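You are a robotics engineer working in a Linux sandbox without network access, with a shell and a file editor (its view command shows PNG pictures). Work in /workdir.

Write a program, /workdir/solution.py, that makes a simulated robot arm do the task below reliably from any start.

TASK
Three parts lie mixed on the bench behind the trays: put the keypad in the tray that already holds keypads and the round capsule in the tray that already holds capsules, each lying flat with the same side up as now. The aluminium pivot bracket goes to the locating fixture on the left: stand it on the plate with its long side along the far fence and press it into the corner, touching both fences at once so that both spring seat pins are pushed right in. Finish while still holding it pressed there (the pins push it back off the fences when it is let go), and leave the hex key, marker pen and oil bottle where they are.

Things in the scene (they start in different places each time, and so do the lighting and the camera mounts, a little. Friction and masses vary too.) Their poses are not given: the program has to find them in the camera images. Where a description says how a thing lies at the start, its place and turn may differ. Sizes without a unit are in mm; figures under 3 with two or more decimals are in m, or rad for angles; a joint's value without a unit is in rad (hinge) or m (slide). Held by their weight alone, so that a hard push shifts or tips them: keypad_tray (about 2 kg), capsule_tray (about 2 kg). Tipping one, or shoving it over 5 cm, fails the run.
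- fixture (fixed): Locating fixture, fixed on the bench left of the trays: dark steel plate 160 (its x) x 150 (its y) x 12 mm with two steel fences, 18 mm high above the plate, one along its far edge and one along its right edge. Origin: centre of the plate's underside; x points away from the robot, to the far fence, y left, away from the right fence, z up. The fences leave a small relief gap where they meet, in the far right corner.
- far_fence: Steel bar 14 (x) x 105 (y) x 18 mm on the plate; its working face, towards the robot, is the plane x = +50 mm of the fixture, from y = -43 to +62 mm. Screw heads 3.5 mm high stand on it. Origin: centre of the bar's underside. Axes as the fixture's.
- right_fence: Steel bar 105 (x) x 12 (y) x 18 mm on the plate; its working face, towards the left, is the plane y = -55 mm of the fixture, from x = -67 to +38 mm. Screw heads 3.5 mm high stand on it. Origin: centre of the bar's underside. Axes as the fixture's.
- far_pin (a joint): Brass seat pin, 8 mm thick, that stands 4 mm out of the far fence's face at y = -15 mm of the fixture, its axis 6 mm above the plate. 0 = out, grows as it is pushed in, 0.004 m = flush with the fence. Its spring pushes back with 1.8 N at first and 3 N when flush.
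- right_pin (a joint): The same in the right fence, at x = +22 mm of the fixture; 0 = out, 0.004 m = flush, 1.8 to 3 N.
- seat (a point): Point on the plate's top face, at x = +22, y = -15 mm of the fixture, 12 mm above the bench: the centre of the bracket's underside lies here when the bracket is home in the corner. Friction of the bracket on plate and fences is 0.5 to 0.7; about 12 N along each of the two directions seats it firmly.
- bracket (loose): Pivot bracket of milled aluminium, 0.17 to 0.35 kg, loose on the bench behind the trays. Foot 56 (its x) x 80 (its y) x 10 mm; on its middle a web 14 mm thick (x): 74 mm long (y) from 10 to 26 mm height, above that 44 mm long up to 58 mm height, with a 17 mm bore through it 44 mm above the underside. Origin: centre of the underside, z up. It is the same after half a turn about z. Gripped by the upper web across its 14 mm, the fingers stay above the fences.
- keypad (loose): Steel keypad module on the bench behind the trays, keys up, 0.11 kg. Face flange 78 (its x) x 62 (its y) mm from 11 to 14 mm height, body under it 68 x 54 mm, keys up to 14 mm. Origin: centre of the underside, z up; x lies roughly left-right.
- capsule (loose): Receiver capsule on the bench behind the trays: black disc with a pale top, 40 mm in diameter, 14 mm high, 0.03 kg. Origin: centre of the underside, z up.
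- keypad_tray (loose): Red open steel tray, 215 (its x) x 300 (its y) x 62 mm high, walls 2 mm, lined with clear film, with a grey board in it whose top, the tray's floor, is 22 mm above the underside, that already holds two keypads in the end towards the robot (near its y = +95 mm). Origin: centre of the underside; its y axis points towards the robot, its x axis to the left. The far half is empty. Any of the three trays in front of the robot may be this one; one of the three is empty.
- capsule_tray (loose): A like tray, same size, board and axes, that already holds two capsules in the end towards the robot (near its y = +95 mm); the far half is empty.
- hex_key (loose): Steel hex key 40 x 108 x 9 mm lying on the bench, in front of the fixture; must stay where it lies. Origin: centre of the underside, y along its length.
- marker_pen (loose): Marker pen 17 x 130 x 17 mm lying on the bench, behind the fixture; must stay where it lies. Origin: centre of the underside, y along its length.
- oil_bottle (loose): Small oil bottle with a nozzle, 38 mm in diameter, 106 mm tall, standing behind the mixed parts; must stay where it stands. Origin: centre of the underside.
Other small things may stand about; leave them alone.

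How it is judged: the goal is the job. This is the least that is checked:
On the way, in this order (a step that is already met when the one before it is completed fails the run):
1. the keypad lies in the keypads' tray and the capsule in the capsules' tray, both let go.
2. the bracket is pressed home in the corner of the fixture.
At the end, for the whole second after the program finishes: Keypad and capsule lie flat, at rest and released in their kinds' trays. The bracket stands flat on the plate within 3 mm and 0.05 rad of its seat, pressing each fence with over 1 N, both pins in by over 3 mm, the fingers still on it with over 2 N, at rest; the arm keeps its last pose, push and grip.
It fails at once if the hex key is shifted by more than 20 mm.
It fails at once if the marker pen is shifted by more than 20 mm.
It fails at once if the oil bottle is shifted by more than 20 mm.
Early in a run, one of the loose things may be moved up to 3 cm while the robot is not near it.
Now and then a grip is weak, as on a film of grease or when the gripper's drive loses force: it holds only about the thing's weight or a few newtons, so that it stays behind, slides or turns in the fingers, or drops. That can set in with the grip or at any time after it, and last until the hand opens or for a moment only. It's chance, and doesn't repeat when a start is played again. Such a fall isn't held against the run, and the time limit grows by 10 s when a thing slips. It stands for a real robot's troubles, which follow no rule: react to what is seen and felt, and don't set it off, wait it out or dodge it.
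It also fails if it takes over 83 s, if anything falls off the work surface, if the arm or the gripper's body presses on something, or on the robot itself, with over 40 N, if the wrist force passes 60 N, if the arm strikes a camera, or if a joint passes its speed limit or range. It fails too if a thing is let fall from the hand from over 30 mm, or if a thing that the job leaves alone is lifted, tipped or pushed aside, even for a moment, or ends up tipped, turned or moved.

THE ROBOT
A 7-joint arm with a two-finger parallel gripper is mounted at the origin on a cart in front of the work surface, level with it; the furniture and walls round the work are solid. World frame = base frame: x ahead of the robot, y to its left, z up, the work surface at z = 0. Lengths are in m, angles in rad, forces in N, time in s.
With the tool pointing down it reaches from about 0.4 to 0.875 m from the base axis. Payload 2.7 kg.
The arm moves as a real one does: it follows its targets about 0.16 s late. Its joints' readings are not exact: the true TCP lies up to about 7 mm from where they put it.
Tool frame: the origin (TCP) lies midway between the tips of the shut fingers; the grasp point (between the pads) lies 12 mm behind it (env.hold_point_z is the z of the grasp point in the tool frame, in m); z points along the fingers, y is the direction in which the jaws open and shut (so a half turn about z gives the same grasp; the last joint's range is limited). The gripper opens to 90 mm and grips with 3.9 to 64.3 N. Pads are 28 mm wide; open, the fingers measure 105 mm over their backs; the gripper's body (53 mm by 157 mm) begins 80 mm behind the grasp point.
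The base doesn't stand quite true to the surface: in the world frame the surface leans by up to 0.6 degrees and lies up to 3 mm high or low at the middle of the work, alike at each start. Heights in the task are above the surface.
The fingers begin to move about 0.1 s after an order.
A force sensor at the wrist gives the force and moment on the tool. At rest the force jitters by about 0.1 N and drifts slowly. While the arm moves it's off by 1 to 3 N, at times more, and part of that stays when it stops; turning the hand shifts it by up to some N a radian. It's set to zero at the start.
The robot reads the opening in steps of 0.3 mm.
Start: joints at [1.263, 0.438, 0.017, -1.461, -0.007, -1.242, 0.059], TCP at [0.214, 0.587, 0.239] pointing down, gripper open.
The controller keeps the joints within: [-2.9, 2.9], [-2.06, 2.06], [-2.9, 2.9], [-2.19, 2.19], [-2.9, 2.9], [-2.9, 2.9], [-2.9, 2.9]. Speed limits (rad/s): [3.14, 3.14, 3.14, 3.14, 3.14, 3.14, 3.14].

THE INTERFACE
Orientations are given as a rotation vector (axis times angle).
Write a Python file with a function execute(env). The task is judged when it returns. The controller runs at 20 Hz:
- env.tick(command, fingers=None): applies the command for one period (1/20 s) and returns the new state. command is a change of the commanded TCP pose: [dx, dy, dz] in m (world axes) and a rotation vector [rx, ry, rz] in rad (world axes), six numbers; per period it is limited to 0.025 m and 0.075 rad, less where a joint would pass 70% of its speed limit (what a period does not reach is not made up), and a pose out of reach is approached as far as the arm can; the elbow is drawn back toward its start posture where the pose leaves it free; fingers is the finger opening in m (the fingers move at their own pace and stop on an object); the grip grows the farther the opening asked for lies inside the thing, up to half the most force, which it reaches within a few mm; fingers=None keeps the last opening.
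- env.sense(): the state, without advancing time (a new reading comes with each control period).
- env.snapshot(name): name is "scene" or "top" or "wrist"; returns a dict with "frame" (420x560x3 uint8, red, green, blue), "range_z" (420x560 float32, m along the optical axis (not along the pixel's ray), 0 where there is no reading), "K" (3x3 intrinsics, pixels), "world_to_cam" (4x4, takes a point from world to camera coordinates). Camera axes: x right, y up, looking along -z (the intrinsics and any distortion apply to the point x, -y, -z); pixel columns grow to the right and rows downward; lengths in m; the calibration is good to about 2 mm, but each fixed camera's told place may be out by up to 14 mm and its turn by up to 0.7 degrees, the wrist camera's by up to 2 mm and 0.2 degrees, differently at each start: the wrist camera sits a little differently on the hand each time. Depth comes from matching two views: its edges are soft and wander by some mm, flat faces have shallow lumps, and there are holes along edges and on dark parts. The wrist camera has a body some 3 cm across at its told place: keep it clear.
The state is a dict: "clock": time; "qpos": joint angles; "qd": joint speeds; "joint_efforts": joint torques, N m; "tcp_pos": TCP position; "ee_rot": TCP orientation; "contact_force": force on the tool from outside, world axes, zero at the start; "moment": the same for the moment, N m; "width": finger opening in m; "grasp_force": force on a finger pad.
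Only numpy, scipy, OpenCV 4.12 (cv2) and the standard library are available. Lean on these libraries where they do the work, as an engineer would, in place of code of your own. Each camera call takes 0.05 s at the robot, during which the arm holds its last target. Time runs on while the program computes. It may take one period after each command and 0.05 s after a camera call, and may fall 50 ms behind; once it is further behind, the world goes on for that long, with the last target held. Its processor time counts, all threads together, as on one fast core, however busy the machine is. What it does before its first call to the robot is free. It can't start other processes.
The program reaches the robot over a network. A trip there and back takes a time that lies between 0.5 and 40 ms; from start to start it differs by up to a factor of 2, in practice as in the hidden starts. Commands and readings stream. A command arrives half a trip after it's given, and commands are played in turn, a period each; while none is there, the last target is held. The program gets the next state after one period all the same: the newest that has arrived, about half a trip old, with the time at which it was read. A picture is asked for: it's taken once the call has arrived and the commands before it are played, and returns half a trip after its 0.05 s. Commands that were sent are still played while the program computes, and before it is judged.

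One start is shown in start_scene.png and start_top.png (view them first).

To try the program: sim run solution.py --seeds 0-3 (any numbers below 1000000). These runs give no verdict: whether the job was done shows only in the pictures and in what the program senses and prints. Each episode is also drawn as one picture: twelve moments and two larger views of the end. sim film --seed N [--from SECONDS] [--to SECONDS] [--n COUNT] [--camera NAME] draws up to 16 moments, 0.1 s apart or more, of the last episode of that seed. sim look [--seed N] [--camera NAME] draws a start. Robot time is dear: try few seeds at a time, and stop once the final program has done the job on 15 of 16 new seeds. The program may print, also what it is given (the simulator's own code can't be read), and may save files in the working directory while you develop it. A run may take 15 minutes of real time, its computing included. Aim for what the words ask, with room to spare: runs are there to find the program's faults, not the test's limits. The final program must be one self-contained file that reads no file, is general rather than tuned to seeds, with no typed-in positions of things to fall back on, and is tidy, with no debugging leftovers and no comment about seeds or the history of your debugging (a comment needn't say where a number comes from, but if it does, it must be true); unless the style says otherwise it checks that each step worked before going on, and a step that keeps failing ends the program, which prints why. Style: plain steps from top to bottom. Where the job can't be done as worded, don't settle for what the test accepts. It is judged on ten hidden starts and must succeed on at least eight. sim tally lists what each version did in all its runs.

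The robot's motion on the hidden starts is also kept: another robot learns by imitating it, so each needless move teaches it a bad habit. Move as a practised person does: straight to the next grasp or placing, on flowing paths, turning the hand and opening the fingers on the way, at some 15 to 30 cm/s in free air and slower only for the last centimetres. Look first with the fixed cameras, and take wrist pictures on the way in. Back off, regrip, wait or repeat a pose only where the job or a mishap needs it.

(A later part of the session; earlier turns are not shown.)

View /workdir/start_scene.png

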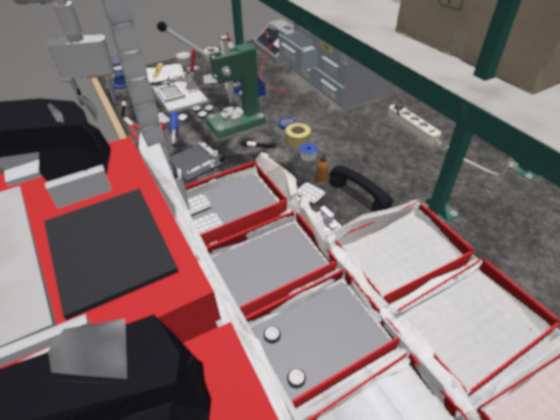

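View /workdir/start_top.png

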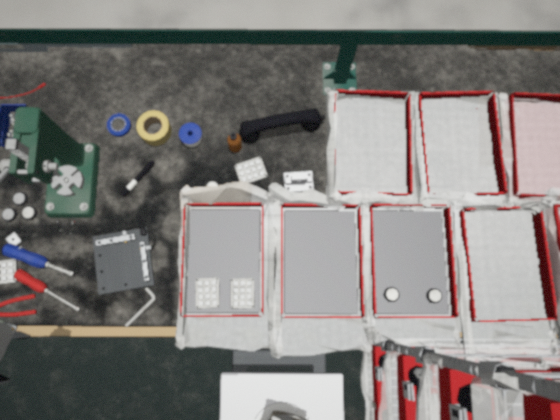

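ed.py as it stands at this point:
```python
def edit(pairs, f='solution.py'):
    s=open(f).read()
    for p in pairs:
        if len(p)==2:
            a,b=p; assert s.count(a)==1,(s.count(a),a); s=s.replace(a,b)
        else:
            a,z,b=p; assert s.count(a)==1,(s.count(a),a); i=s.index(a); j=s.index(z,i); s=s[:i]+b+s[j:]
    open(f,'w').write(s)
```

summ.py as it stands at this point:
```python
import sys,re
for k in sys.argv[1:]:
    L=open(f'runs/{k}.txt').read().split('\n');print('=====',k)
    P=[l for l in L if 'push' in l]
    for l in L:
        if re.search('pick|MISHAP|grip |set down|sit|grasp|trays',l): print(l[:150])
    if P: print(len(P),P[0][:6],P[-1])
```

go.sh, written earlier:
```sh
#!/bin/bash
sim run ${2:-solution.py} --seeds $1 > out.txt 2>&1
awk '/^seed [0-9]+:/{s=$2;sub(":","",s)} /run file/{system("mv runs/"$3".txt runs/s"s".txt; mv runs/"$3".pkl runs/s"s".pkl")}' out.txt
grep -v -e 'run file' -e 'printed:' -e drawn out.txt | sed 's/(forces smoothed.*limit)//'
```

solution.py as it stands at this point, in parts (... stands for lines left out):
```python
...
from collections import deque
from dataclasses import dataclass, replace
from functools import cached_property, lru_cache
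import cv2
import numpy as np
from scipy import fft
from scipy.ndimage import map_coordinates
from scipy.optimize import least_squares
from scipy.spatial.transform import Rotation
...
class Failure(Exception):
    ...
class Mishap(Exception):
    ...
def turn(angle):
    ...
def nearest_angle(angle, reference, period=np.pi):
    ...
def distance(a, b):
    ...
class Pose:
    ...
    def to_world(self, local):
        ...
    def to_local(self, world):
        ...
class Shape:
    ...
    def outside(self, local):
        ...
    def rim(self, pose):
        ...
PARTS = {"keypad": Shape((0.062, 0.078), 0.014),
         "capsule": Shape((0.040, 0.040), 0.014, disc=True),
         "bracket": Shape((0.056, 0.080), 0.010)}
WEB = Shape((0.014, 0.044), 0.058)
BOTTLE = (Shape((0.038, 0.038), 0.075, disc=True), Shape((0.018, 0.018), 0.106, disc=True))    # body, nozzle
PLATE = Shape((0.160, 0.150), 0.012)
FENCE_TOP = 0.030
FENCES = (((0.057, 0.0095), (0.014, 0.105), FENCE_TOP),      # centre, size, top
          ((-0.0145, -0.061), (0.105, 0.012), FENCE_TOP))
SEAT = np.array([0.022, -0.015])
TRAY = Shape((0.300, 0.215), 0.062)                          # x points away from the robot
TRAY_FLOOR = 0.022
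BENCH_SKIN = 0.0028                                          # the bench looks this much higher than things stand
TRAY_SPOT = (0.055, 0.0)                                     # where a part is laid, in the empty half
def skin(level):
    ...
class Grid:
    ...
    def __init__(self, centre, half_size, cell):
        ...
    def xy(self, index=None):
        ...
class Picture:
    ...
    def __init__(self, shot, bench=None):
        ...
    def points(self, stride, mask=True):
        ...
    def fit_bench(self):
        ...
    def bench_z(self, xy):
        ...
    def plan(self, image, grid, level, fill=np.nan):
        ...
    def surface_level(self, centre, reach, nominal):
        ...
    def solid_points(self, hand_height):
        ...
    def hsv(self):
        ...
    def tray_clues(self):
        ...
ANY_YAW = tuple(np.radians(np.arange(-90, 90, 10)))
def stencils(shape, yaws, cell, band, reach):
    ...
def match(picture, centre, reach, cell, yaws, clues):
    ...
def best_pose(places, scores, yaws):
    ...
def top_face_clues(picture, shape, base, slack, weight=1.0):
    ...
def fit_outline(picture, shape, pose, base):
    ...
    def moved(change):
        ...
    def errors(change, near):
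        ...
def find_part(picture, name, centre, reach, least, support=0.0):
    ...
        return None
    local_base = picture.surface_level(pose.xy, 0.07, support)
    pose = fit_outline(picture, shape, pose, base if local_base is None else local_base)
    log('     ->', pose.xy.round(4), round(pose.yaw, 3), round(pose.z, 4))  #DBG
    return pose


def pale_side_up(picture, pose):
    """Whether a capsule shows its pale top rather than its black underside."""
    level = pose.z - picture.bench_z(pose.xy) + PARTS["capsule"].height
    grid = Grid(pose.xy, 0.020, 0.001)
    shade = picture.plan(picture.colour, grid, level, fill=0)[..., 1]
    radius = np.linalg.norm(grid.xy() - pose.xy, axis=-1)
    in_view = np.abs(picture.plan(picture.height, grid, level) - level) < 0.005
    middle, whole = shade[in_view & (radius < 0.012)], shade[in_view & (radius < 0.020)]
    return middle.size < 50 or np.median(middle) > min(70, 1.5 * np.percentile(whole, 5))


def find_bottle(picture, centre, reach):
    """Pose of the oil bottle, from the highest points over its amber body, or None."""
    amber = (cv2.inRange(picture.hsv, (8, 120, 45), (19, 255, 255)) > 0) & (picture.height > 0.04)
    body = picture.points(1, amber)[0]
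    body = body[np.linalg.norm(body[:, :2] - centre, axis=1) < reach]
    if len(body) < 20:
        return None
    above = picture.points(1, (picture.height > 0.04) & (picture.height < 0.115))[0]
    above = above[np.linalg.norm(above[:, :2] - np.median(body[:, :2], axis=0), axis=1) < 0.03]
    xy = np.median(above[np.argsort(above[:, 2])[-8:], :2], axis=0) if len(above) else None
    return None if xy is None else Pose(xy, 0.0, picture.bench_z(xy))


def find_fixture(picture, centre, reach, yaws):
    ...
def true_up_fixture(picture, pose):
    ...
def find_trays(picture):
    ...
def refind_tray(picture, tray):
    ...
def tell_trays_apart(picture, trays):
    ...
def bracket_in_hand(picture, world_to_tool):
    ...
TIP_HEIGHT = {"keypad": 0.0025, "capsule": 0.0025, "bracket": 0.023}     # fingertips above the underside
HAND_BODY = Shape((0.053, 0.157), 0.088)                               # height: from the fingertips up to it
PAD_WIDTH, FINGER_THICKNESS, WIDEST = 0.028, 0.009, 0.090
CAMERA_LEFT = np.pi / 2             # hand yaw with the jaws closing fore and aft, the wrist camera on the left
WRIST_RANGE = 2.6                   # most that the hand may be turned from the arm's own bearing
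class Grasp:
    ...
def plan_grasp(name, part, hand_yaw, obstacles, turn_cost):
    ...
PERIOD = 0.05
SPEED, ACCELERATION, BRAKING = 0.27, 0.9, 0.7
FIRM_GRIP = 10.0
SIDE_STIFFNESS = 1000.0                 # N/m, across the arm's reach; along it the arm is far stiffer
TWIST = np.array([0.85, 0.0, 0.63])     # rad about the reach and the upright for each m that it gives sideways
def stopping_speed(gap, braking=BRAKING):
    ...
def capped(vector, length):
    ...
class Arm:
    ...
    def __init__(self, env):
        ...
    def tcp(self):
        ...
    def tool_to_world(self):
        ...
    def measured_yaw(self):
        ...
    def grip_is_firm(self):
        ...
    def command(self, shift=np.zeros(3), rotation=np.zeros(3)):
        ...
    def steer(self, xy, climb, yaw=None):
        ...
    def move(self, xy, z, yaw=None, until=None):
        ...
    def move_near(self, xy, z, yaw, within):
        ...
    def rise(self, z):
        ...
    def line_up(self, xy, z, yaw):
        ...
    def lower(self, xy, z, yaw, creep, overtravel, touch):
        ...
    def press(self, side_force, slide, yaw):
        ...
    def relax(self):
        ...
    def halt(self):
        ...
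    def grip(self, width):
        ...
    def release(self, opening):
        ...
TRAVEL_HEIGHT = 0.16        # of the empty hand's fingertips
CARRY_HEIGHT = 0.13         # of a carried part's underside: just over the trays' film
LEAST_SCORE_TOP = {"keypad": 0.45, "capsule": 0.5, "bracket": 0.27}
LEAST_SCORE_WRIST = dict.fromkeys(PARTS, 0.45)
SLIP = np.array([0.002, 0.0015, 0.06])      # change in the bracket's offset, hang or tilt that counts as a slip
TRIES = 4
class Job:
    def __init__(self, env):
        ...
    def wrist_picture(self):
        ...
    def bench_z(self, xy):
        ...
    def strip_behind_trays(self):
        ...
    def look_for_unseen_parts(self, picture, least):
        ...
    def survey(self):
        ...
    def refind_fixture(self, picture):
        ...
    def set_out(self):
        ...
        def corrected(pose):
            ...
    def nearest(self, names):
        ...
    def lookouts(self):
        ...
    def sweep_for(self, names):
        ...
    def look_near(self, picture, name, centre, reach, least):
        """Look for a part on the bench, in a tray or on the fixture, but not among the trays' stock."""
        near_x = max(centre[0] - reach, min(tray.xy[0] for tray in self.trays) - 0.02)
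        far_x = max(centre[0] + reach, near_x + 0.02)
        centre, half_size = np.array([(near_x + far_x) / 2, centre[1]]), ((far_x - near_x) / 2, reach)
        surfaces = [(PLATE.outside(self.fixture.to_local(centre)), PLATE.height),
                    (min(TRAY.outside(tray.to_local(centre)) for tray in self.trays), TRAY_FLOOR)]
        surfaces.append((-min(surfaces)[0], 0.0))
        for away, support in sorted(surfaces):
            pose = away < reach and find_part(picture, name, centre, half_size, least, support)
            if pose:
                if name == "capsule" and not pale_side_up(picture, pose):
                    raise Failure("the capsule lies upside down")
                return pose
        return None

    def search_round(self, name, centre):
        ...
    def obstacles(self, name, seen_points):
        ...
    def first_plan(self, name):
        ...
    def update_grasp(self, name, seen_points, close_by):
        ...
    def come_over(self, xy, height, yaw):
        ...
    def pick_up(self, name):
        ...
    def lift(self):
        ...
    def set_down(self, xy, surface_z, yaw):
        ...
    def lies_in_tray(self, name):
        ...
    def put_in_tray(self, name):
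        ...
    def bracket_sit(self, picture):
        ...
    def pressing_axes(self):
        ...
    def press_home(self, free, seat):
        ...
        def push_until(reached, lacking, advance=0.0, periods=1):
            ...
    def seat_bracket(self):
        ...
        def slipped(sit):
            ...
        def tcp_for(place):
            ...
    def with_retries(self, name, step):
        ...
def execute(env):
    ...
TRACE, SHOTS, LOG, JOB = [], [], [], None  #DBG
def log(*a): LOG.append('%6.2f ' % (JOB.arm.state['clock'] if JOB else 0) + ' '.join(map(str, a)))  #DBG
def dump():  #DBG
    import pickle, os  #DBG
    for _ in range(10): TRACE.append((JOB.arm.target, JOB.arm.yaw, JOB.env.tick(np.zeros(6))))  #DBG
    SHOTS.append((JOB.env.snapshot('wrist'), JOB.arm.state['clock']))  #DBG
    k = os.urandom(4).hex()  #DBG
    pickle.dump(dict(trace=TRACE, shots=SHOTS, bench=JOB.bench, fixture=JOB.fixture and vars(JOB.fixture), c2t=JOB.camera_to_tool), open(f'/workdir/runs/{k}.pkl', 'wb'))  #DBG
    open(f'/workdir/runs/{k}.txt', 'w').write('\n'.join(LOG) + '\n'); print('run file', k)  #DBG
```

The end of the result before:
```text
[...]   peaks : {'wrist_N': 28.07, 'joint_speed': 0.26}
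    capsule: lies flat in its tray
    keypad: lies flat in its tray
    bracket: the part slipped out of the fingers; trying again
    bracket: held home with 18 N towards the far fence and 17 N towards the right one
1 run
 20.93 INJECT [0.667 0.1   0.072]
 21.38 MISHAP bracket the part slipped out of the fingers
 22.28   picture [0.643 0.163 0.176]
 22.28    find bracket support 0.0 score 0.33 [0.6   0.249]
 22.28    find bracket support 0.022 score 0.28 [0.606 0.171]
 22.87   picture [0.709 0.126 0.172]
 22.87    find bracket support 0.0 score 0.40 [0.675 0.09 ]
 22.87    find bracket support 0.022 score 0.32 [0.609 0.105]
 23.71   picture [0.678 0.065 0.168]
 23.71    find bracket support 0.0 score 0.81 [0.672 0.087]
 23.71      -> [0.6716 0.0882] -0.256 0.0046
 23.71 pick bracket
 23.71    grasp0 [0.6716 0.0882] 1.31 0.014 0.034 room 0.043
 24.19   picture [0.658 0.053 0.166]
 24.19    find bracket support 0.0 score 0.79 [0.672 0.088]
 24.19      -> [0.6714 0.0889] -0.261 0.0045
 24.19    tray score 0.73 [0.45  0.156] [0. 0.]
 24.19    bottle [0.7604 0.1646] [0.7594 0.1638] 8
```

```bash
cd /workdir; python3 - <<'E'
import pickle,cv2,numpy as np
a=pickle.load(open('runs/s5.pkl','rb'))['shots'];b=pickle.load(open('runs/s23.pkl','rb'))['shots']
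A=[s['frame'][:310,:,::-1] for s,t in a if t>13.5][:3];B=[s['frame'][:310,:,::-1] for s,t in b if t>21][:3]
cv2.imwrite('a.png',np.vstack([np.hstack(A),np.hstack(B)]))
E
```

View /workdir/a.png

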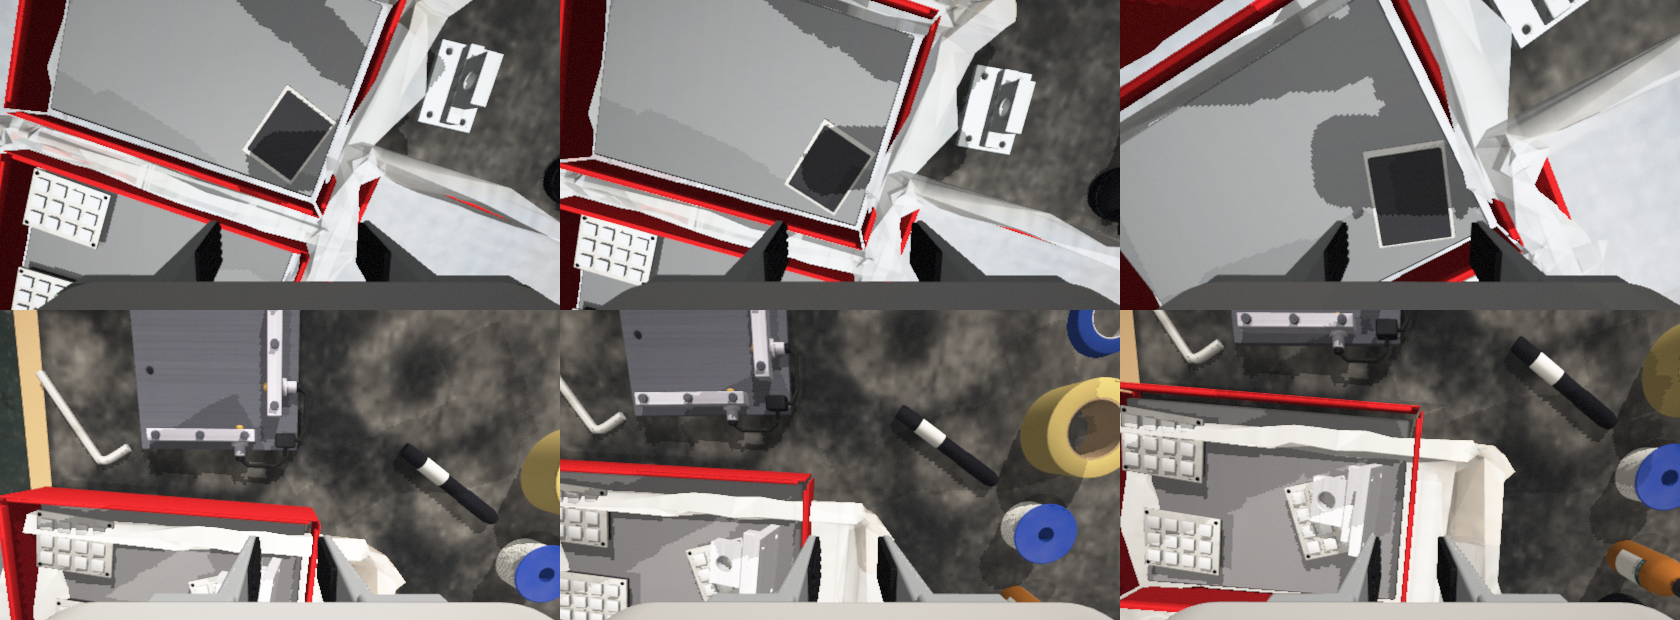

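```bash
cd /workdir; python3 - <<'E'
from solution import *
import pickle,glob,re
out=[]
for f in sorted(glob.glob('runs/s*.txt')):
    D=pickle.load(open(f[:-3]+'pkl','rb'));i=-1;L=open(f).read().split('\n');r=[]
    for j,l in enumerate(L):
        if ' picture ' in l:i+=1
        m=re.search(r'find (keypad|capsule)',l)
        if m and i>=0 and '->' in L[j+1]:
            v=[float(x) for x in re.findall(r'-?\d+\.\d*',L[j+1])][1:];P=Picture(D['shots'][i][0],D['bench']);xy=np.array(v[:2]);lev=v[3]-P.bench_z(xy)+.014
            g=Grid(xy,.01,.001);sh=P.plan(P.colour,g,lev,fill=0)[...,1];ok=np.abs(P.plan(P.height,g,lev)-lev)<.005
            if ok.sum()>50:r.append(m[1][0]+str(int(np.median(sh[ok]))))
    print(f,*r)
E
```

```text
runs/s10.txt c253 c255 c153 k152 k188 k143
runs/s20.txt c247 c249 c236 c238 c129 k240 k247 k234
runs/s21.txt c254 c255 c253 k234 k238 k233 k234 k187
runs/s22.txt c205 c214 c188 k168 k154 k142
runs/s23.txt c247 c243 c231 k205 k215 k195
runs/s24.txt c244 c155 c128 k248 k186 k114
runs/s5.txt c251 c185 k251 k41 k41 k37 k40 k37 k40
runs/s6.txt k250 k247 k171 c252 c254 c162
runs/s7.txt k233 k132 k97 c172 c140 c99
runs/s8.txt c187 c200 c129 k237 k146 k136
runs/s9.txt k248 k246 k141 c245 c241 c151
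```

```bash
cd /workdir; python3 - <<'E'
from ed import edit
edit([
('def pale_side_up','def find_bottle','''def pale_side_up(picture, shape, pose):
    """Whether a keypad or capsule shows its pale top rather than its black underside."""
    level = pose.z - picture.bench_z(pose.xy) + shape.height
    grid = Grid(pose.xy, 0.01, 0.001)
    in_view = np.abs(picture.plan(picture.height, grid, level) - level) < 0.005
    shade = picture.plan(picture.colour, grid, level, fill=0)[in_view]
    return len(shade) < 50 or np.median(shade) > 60


'''),
('''                if name == "capsule" and not pale_side_up(picture, pose):
                    raise Failure("the capsule lies upside down")''','''                if name != "bracket" and not pale_side_up(picture, PARTS[name], pose):
                    raise Failure(f"the {name} lies upside down")'''),
])
E
./go.sh 100-107; python3 summ.py s{100..107} | grep -e == -e push -e grasp -e MISH | cut -c1-125; for k in {100..107}; do grep -c picture runs/s$k.txt; done | paste -s
```

```text
seed 100: ran (28.4 s, 0.07 s of it while the program computed)
  peaks : {'wrist_N': 31.13, 'joint_speed': 0.21}
    capsule: lies flat in its tray
    keypad: lies flat in its tray
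    bracket: held home with 16 N towards the far fence and 16 N towards the right one
seed 101: ran (27.37 s, 0.13 s of it while the program computed)
  peaks : {'wrist_N': 21.1, 'joint_speed': 0.49}
    capsule: lies flat in its tray
    keypad: lies flat in its tray
    bracket: held home with 11 N towards the far fence and 16 N towards the right one
seed 102: ran (26.31 s, 0.22 s of it while the program computed)
  peaks : {'wrist_N': 33.35, 'joint_speed': 0.23}
    keypad: lies flat in its tray
    capsule: lies flat in its tray
    bracket: held home with 18 N towards the far fence and 19 N towards the right one
seed 103: ran (26.47 s, 0.17 s of it while the program computed)
  peaks : {'wrist_N': 27.0, 'joint_speed': 0.26}
    capsule: lies flat in its tray
    keypad: lies flat in its tray
    bracket: held home with 14 N towards the far fence and 17 N towards the right one
seed 104: stopped at 5.63 s: the force at the wrist passed 60 N (5.63 s, 0.1 s of it while the program computed)
  peaks : {'wrist_N': 70.74, 'joint_speed': 0.34}
    Stopped: the hand has run into something.
seed 105: ran (25.01 s, 0.05 s of it while the program computed)
  peaks : {'wrist_N': 25.88, 'joint_speed': 0.24}
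    capsule: lies flat in its tray
    keypad: lies flat in its tray
    bracket: held home with 15 N towards the far fence and 16 N towards the right one
seed 106: ran (28.01 s, 0.14 s of it while the program computed)
  peaks : {'wrist_N': 29.96, 'joint_speed': 0.27}
    keypad: lies flat in its tray
    capsule: lies flat in its tray
    bracket: held home with 17 N towards the far fence and 18 N towards the right one
seed 107: ran (26.04 s, 0.05 s of it while the program computed)
  peaks : {'wrist_N': 24.83, 'joint_speed': 0.34}
    capsule: lies flat in its tray
    keypad: lies flat in its tray
    bracket: held home with 13 N towards the far fence and 16 N towards the right one
8 run
===== s100
  3.65    grasp0 [ 0.654  -0.0578] 1.22 0.04 0.06 room 0.0335
  4.13    grasp [ 0.6545 -0.0582] 1.22 0.04 0.06 room 0.038
  9.58    grasp0 [0.6895 0.0762] 1.75 0.062 0.082 room 0.0175
 11.28    grasp [0.6884 0.0834] 1.73 0.062 0.082 room 0.023
 11.68    grasp [0.6888 0.0833] 1.72 0.062 0.082 room 0.0227
 17.02    grasp0 [0.6852 0.1791] 1.56 0.014 0.034 room 0.056
 18.23    grasp [0.6667 0.1852] 1.54 0.014 0.034 room 0.0373
 18.61    grasp [0.667  0.1855] 1.54 0.014 0.034 room 0.0376
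71  22.97  26.37     push 0.0 3 [17.8 14.7 17.2] [ 0.8 -0.   0. ] [3.27 3.36 0.26] [ 1.6  0.4 -0.8] 32.2 0.014
===== s101
  2.96    grasp0 [0.6969 0.0828] 1.22 0.04 0.06 room 0.0311
  3.39    grasp [0.6969 0.0816] 1.22 0.04 0.06 room 0.0323
  8.68    grasp0 [0.6828 0.1835] 0.17 0.078 0.09 room 0.0479
  9.88    grasp [0.6578 0.1677] 0.18 0.078 0.09 room 0.0317
 10.17    grasp [0.6585 0.1681] 0.19 0.078 0.09 room 0.0317
 16.46    grasp0 [ 0.6914 -0.0277] 1.52 0.014 0.034 room 0.0837
 17.76    grasp [ 0.6864 -0.0302] 1.49 0.014 0.034 room 0.0805
 18.14    grasp [ 0.6874 -0.0292] 1.5 0.014 0.034 room 0.0817
48  23.09  25.34     push 0.0 3 [11.8 14.4  8.8] [1.  1.2 0.2] [3.27 2.57 0.06] [-1.   4.8 -0.3] 32.1 0.014
===== s102
  1.67    grasp0 [0.6766 0.088 ] 1.28 0.062 0.082 room 0.0197
  2.84    grasp [0.6609 0.0919] 1.27 0.062 0.082 room 0.0222
  3.17    grasp [0.66   0.0914] 1.27 0.062 0.082 room 0.0226
  8.18    grasp0 [ 0.6936 -0.0617] 1.27 0.04 0.06 room 1.0
  9.32    grasp [ 0.6988 -0.0638] 1.27 0.04 0.06 room 1.0
  9.65    grasp [ 0.7017 -0.0648] 1.27 0.04 0.06 room 0.0784
 14.80    grasp0 [0.6614 0.2275] 1.73 0.014 0.034 room 0.0519
 16.15    grasp [0.6609 0.2281] 1.73 0.014 0.034 room 0.0515
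 16.53    grasp [0.6612 0.2277] 1.72 0.014 0.034 room 0.0479
73  20.73  24.23     push 0.0 3 [21.  15.1 21.1] [0.8 0.8 0.1] [ 3.39  4.46 -0.07] [0.5 3.  0.3] 32.1 0.014
===== s103
  1.88    grasp0 [0.6661 0.2373] 1.22 0.04 0.06 room 0.0709
  2.48    grasp [0.6737 0.2386] 1.22 0.04 0.06 room 0.0412
  2.88    grasp [0.6768 0.2383] 1.22 0.04 0.06 room 0.0403
  8.21    grasp0 [ 0.6809 -0.0229] 1.51 0.062 0.082 room 0.0284
  9.16    grasp [ 0.6861 -0.0268] 1.56 0.062 0.082 room 0.0342
  9.55    grasp [ 0.6864 -0.0273] 1.54 0.062 0.082 room 0.0342
 15.38    grasp0 [0.677 0.093] 1.56 0.014 0.034 room 0.0907
 17.13    grasp [0.6967 0.112 ] 1.52 0.014 0.034 room 0.0327
 17.57    grasp [0.6974 0.1123] 1.51 0.014 0.034 room 0.033
46  22.26  24.41     push 0.0 3 [14.7 14.5 13.1] [1.9 1.4 0.2] [2.69 3.65 0.28] [-1.3  5.8 -0. ] 32.2 0.014
15	14	14	14	14	14	15
Traceback (most recent call last):
  File "/workdir/summ.py", line 3, in <module>
    L=open(f'runs/{k}.txt').read().split('\n');print('=====',k)
      ~~~~^^^^^^^^^^^^^^^^^
FileNotFoundError: [Errno 2] No such file or directory: 'runs/s104.txt'
grep: runs/s104.txt: No such file or directory
```

```bash
cd /workdir; sed -i 's/    for _ in range(10): TRACE.append((JOB.arm.target, JOB.arm.yaw, JOB.env.tick(np.zeros(6))))  #DBG/    pass  #DBG/; /SHOTS.append((JOB.env.snapshot/d' solution.py; sim film --seed 104 --from 3.5 --to 5.7 --n 8 --camera wrist; ./go.sh 104-104; cat runs/s104.txt; python3 tr.py s104 4.6 6 1
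```

View /workdir/sh.png

```text
picture: /workdir/pics/part_0_104.png
seed 104: stopped at 5.63 s: the force at the wrist passed 60 N (5.63 s, 0.11 s of it while the program computed)
  peaks : {'wrist_N': 71.05, 'joint_speed': 0.34}
    Stopped: the hand has run into something.
1 run
  0.00    fixture score 0.73
  0.00    find bracket support 0.0 score 0.60 [0.669 0.114]
  0.00      -> [0.6687 0.1133] 0.052 -0.0098
  0.00    find keypad support 0.0 score 0.62 [0.66  0.234]
  0.00      -> [0.6575 0.2326] 0.245 -0.0089
  0.00    find capsule support 0.0 score 0.38 [ 0.639 -0.075]
  0.00 trays [array([0.438, 0.174]), array([ 0.438, -0.09 ]), array([ 0.408, -0.336])] {'keypad': 0, 'capsule': 2}
  1.55   picture [0.393 0.394 0.22 ]
  1.55    fixture score 0.78
  1.55      -> [0.5036 0.418 ] -0.1658 -0.1655 0.0078 4889
  3.13   picture [0.671 0.098 0.198]
  3.13    find capsule support 0.0 score 0.31 [0.771 0.143]
  3.56   picture [0.712 0.035 0.193]
  3.56    find capsule support 0.0 score 0.34 [0.78  0.149]
  3.94   picture [ 0.716 -0.033  0.192]
  3.94    find capsule support 0.0 score 0.91 [ 0.645 -0.103]
  3.94      -> [ 0.6446 -0.105 ] 0.0 0.0054
  3.94 pick capsule
  3.94    grasp0 [ 0.6446 -0.105 ] 0.17 0.04 0.06 room 0.0185
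  4.53   picture [ 0.679 -0.111  0.165]
  4.53    find capsule support 0.0 score 0.93 [ 0.645 -0.105]
  4.53      -> [ 0.6444 -0.1061] 0.0 0.0048
  4.53    tray score 0.29 [ 0.48  -0.105] [24. -8.]
  4.53    grasp [ 0.6444 -0.1061] 0.17 0.04 0.06 room 0.0183
4.66 [ 658.9 -109.6  148.3] [-12.7   3.2 -14.6] rot [  1.4   8.7 142.7] [-0.9  1.1 -0.9] [ 0.    0.06 -0.01] 0.0599 0.0
4.71 [ 654.  -108.2  142.8] [ -9.6   2.1 -14.4] rot [  2.1  11.2 168.9] [-2.1  0.5 -0.6] [ 0.    0.07 -0.  ] 0.0599 0.0
4.76 [ 651.5 -107.2  138.7] [ -7.2   1.1 -13.4] rot [  2.3  10.1 194.5] [-0.9  0.2  0.2] [0.   0.01 0.01] 0.0599 0.0
4.81 [ 649.8 -106.4  135.2] [ -5.4   0.2 -11.5] rot [  2.3   7.1 212. ] [-0.5 -1.2  1.1] [-0.   -0.01  0.01] 0.0599 0.0
4.86 [ 648.1 -105.9  132.5] [-3.8 -0.3 -9.6] rot [  2.3   4.4 222.5] [-1.5 -0.8 -0.3] [0.   0.02 0.  ] 0.0599 0.0
4.91 [ 647.  -105.7  130.3] [-2.7 -0.4 -7.9] rot [  2.1   2.4 228.4] [-1.6 -0.4 -0.1] [-0.01  0.02 -0.  ] 0.0599 0.0
4.96 [ 646.5 -105.7  128.3] [-2.1 -0.4 -6.2] rot [  1.8   1.2 227.6] [-0.8 -0.   0.1] [-0.02  0.01 -0.  ] 0.0599 0.0
5.01 [ 646.3 -105.7  126.8] [-1.9 -0.4 -4.8] rot [  1.7   0.7 218.1] [-1.  -1.7 -0.4] [-0.01  0.01  0.  ] 0.0599 0.0
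5.06 [ 646.  -105.7  125.6] [-1.7 -0.4 -3.7] rot [  1.7   0.7 201.3] [ 0.8 -2.  -0.3] [-0.01 -0.01  0.  ] 0.0599 0.0
5.11 [ 645.5 -105.7  124.6] [-1.1 -0.4 -5. ] rot [  1.8   1.4 179.4] [-1.  -1.   0.6] [-0.01 -0.01 -0.02] 0.0599 0.0
5.16 [ 645.  -105.7  123.8] [-0.6 -0.4 -8.8] rot [  1.8   2.3 154.5] [-1.6 -0.7  0.3] [-0.02  0.01 -0.01] 0.0599 0.0
5.21 [ 644.7 -105.7  122.9] [ -0.4  -0.4 -14.8] rot [  1.7   2.4 127.9] [-1.2 -0.3 -0.2] [-0.01  0.01 -0.  ] 0.0599 0.0
5.26 [ 645.3 -105.9  121.6] [ -0.9  -0.3 -22.5] rot [  1.3   1.2 100.5] [-1.4 -0.7 -0.1] [-0.01  0.03 -0.01] 0.0599 0.0
5.31 [ 646.5 -106.   119.2] [ -2.1  -0.1 -31.4] rot [ 0.8 -1.4 71.8] [-2.6 -2.3  0. ] [-0.02 -0.   -0.  ] 0.0599 0.0
5.36 [ 647.3 -106.1  114.6] [ -2.9   0.  -40.3] rot [ 0.4 -3.2 47.7] [-0.9 -2.4  0.3] [-0.   -0.02 -0.  ] 0.0599 0.0
5.41 [ 647.5 -106.5  107.8] [ -3.1   0.4 -47. ] rot [-0.7 -4.1 30.3] [-0.2 -1.3 -0.4] [-0.   -0.01 -0.01] 0.0599 0.0
5.46 [ 647.4 -107.3   98.7] [ -3.    1.2 -49.9] rot [-2.8 -4.3 18.9] [-0.7  0.2  0.4] [ 0.02 -0.   -0.01] 0.0599 0.0
5.51 [ 647.  -108.3   87.9] [ -2.6   2.2 -48.7] rot [-4.9 -4.  11.9] [-0.8 -1.5 -0.3] [-0.04  0.   -0.  ] 0.0599 0.0
5.56 [ 646.7 -108.5   75.7] [ -2.3   2.4 -44.2] rot [-5.6 -3.   8.3] [-0.8 -1.4 -0.7] [-0.02 -0.01 -0.  ] 0.0599 0.0
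5.61 [ 646.4 -108.4   64.4] [ -2.    2.3 -39. ] rot [-5.9 -1.1  6.9] [-19.5  14.8 109.3] [-0.96  2.33 -0.17] 0.0599 68.5
gaps [(1.55, 0.13), (3.13, 0.12), (3.56, 0.13), (3.94, 0.13), (4.53, 0.13)]
```

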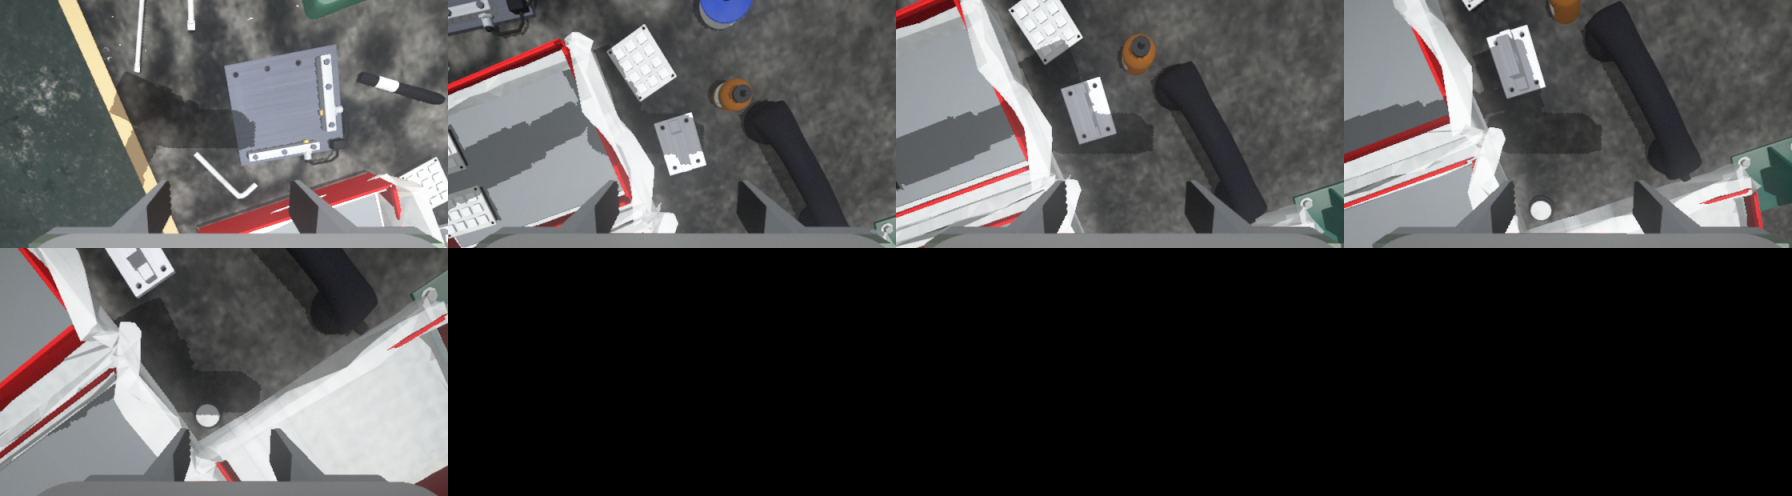

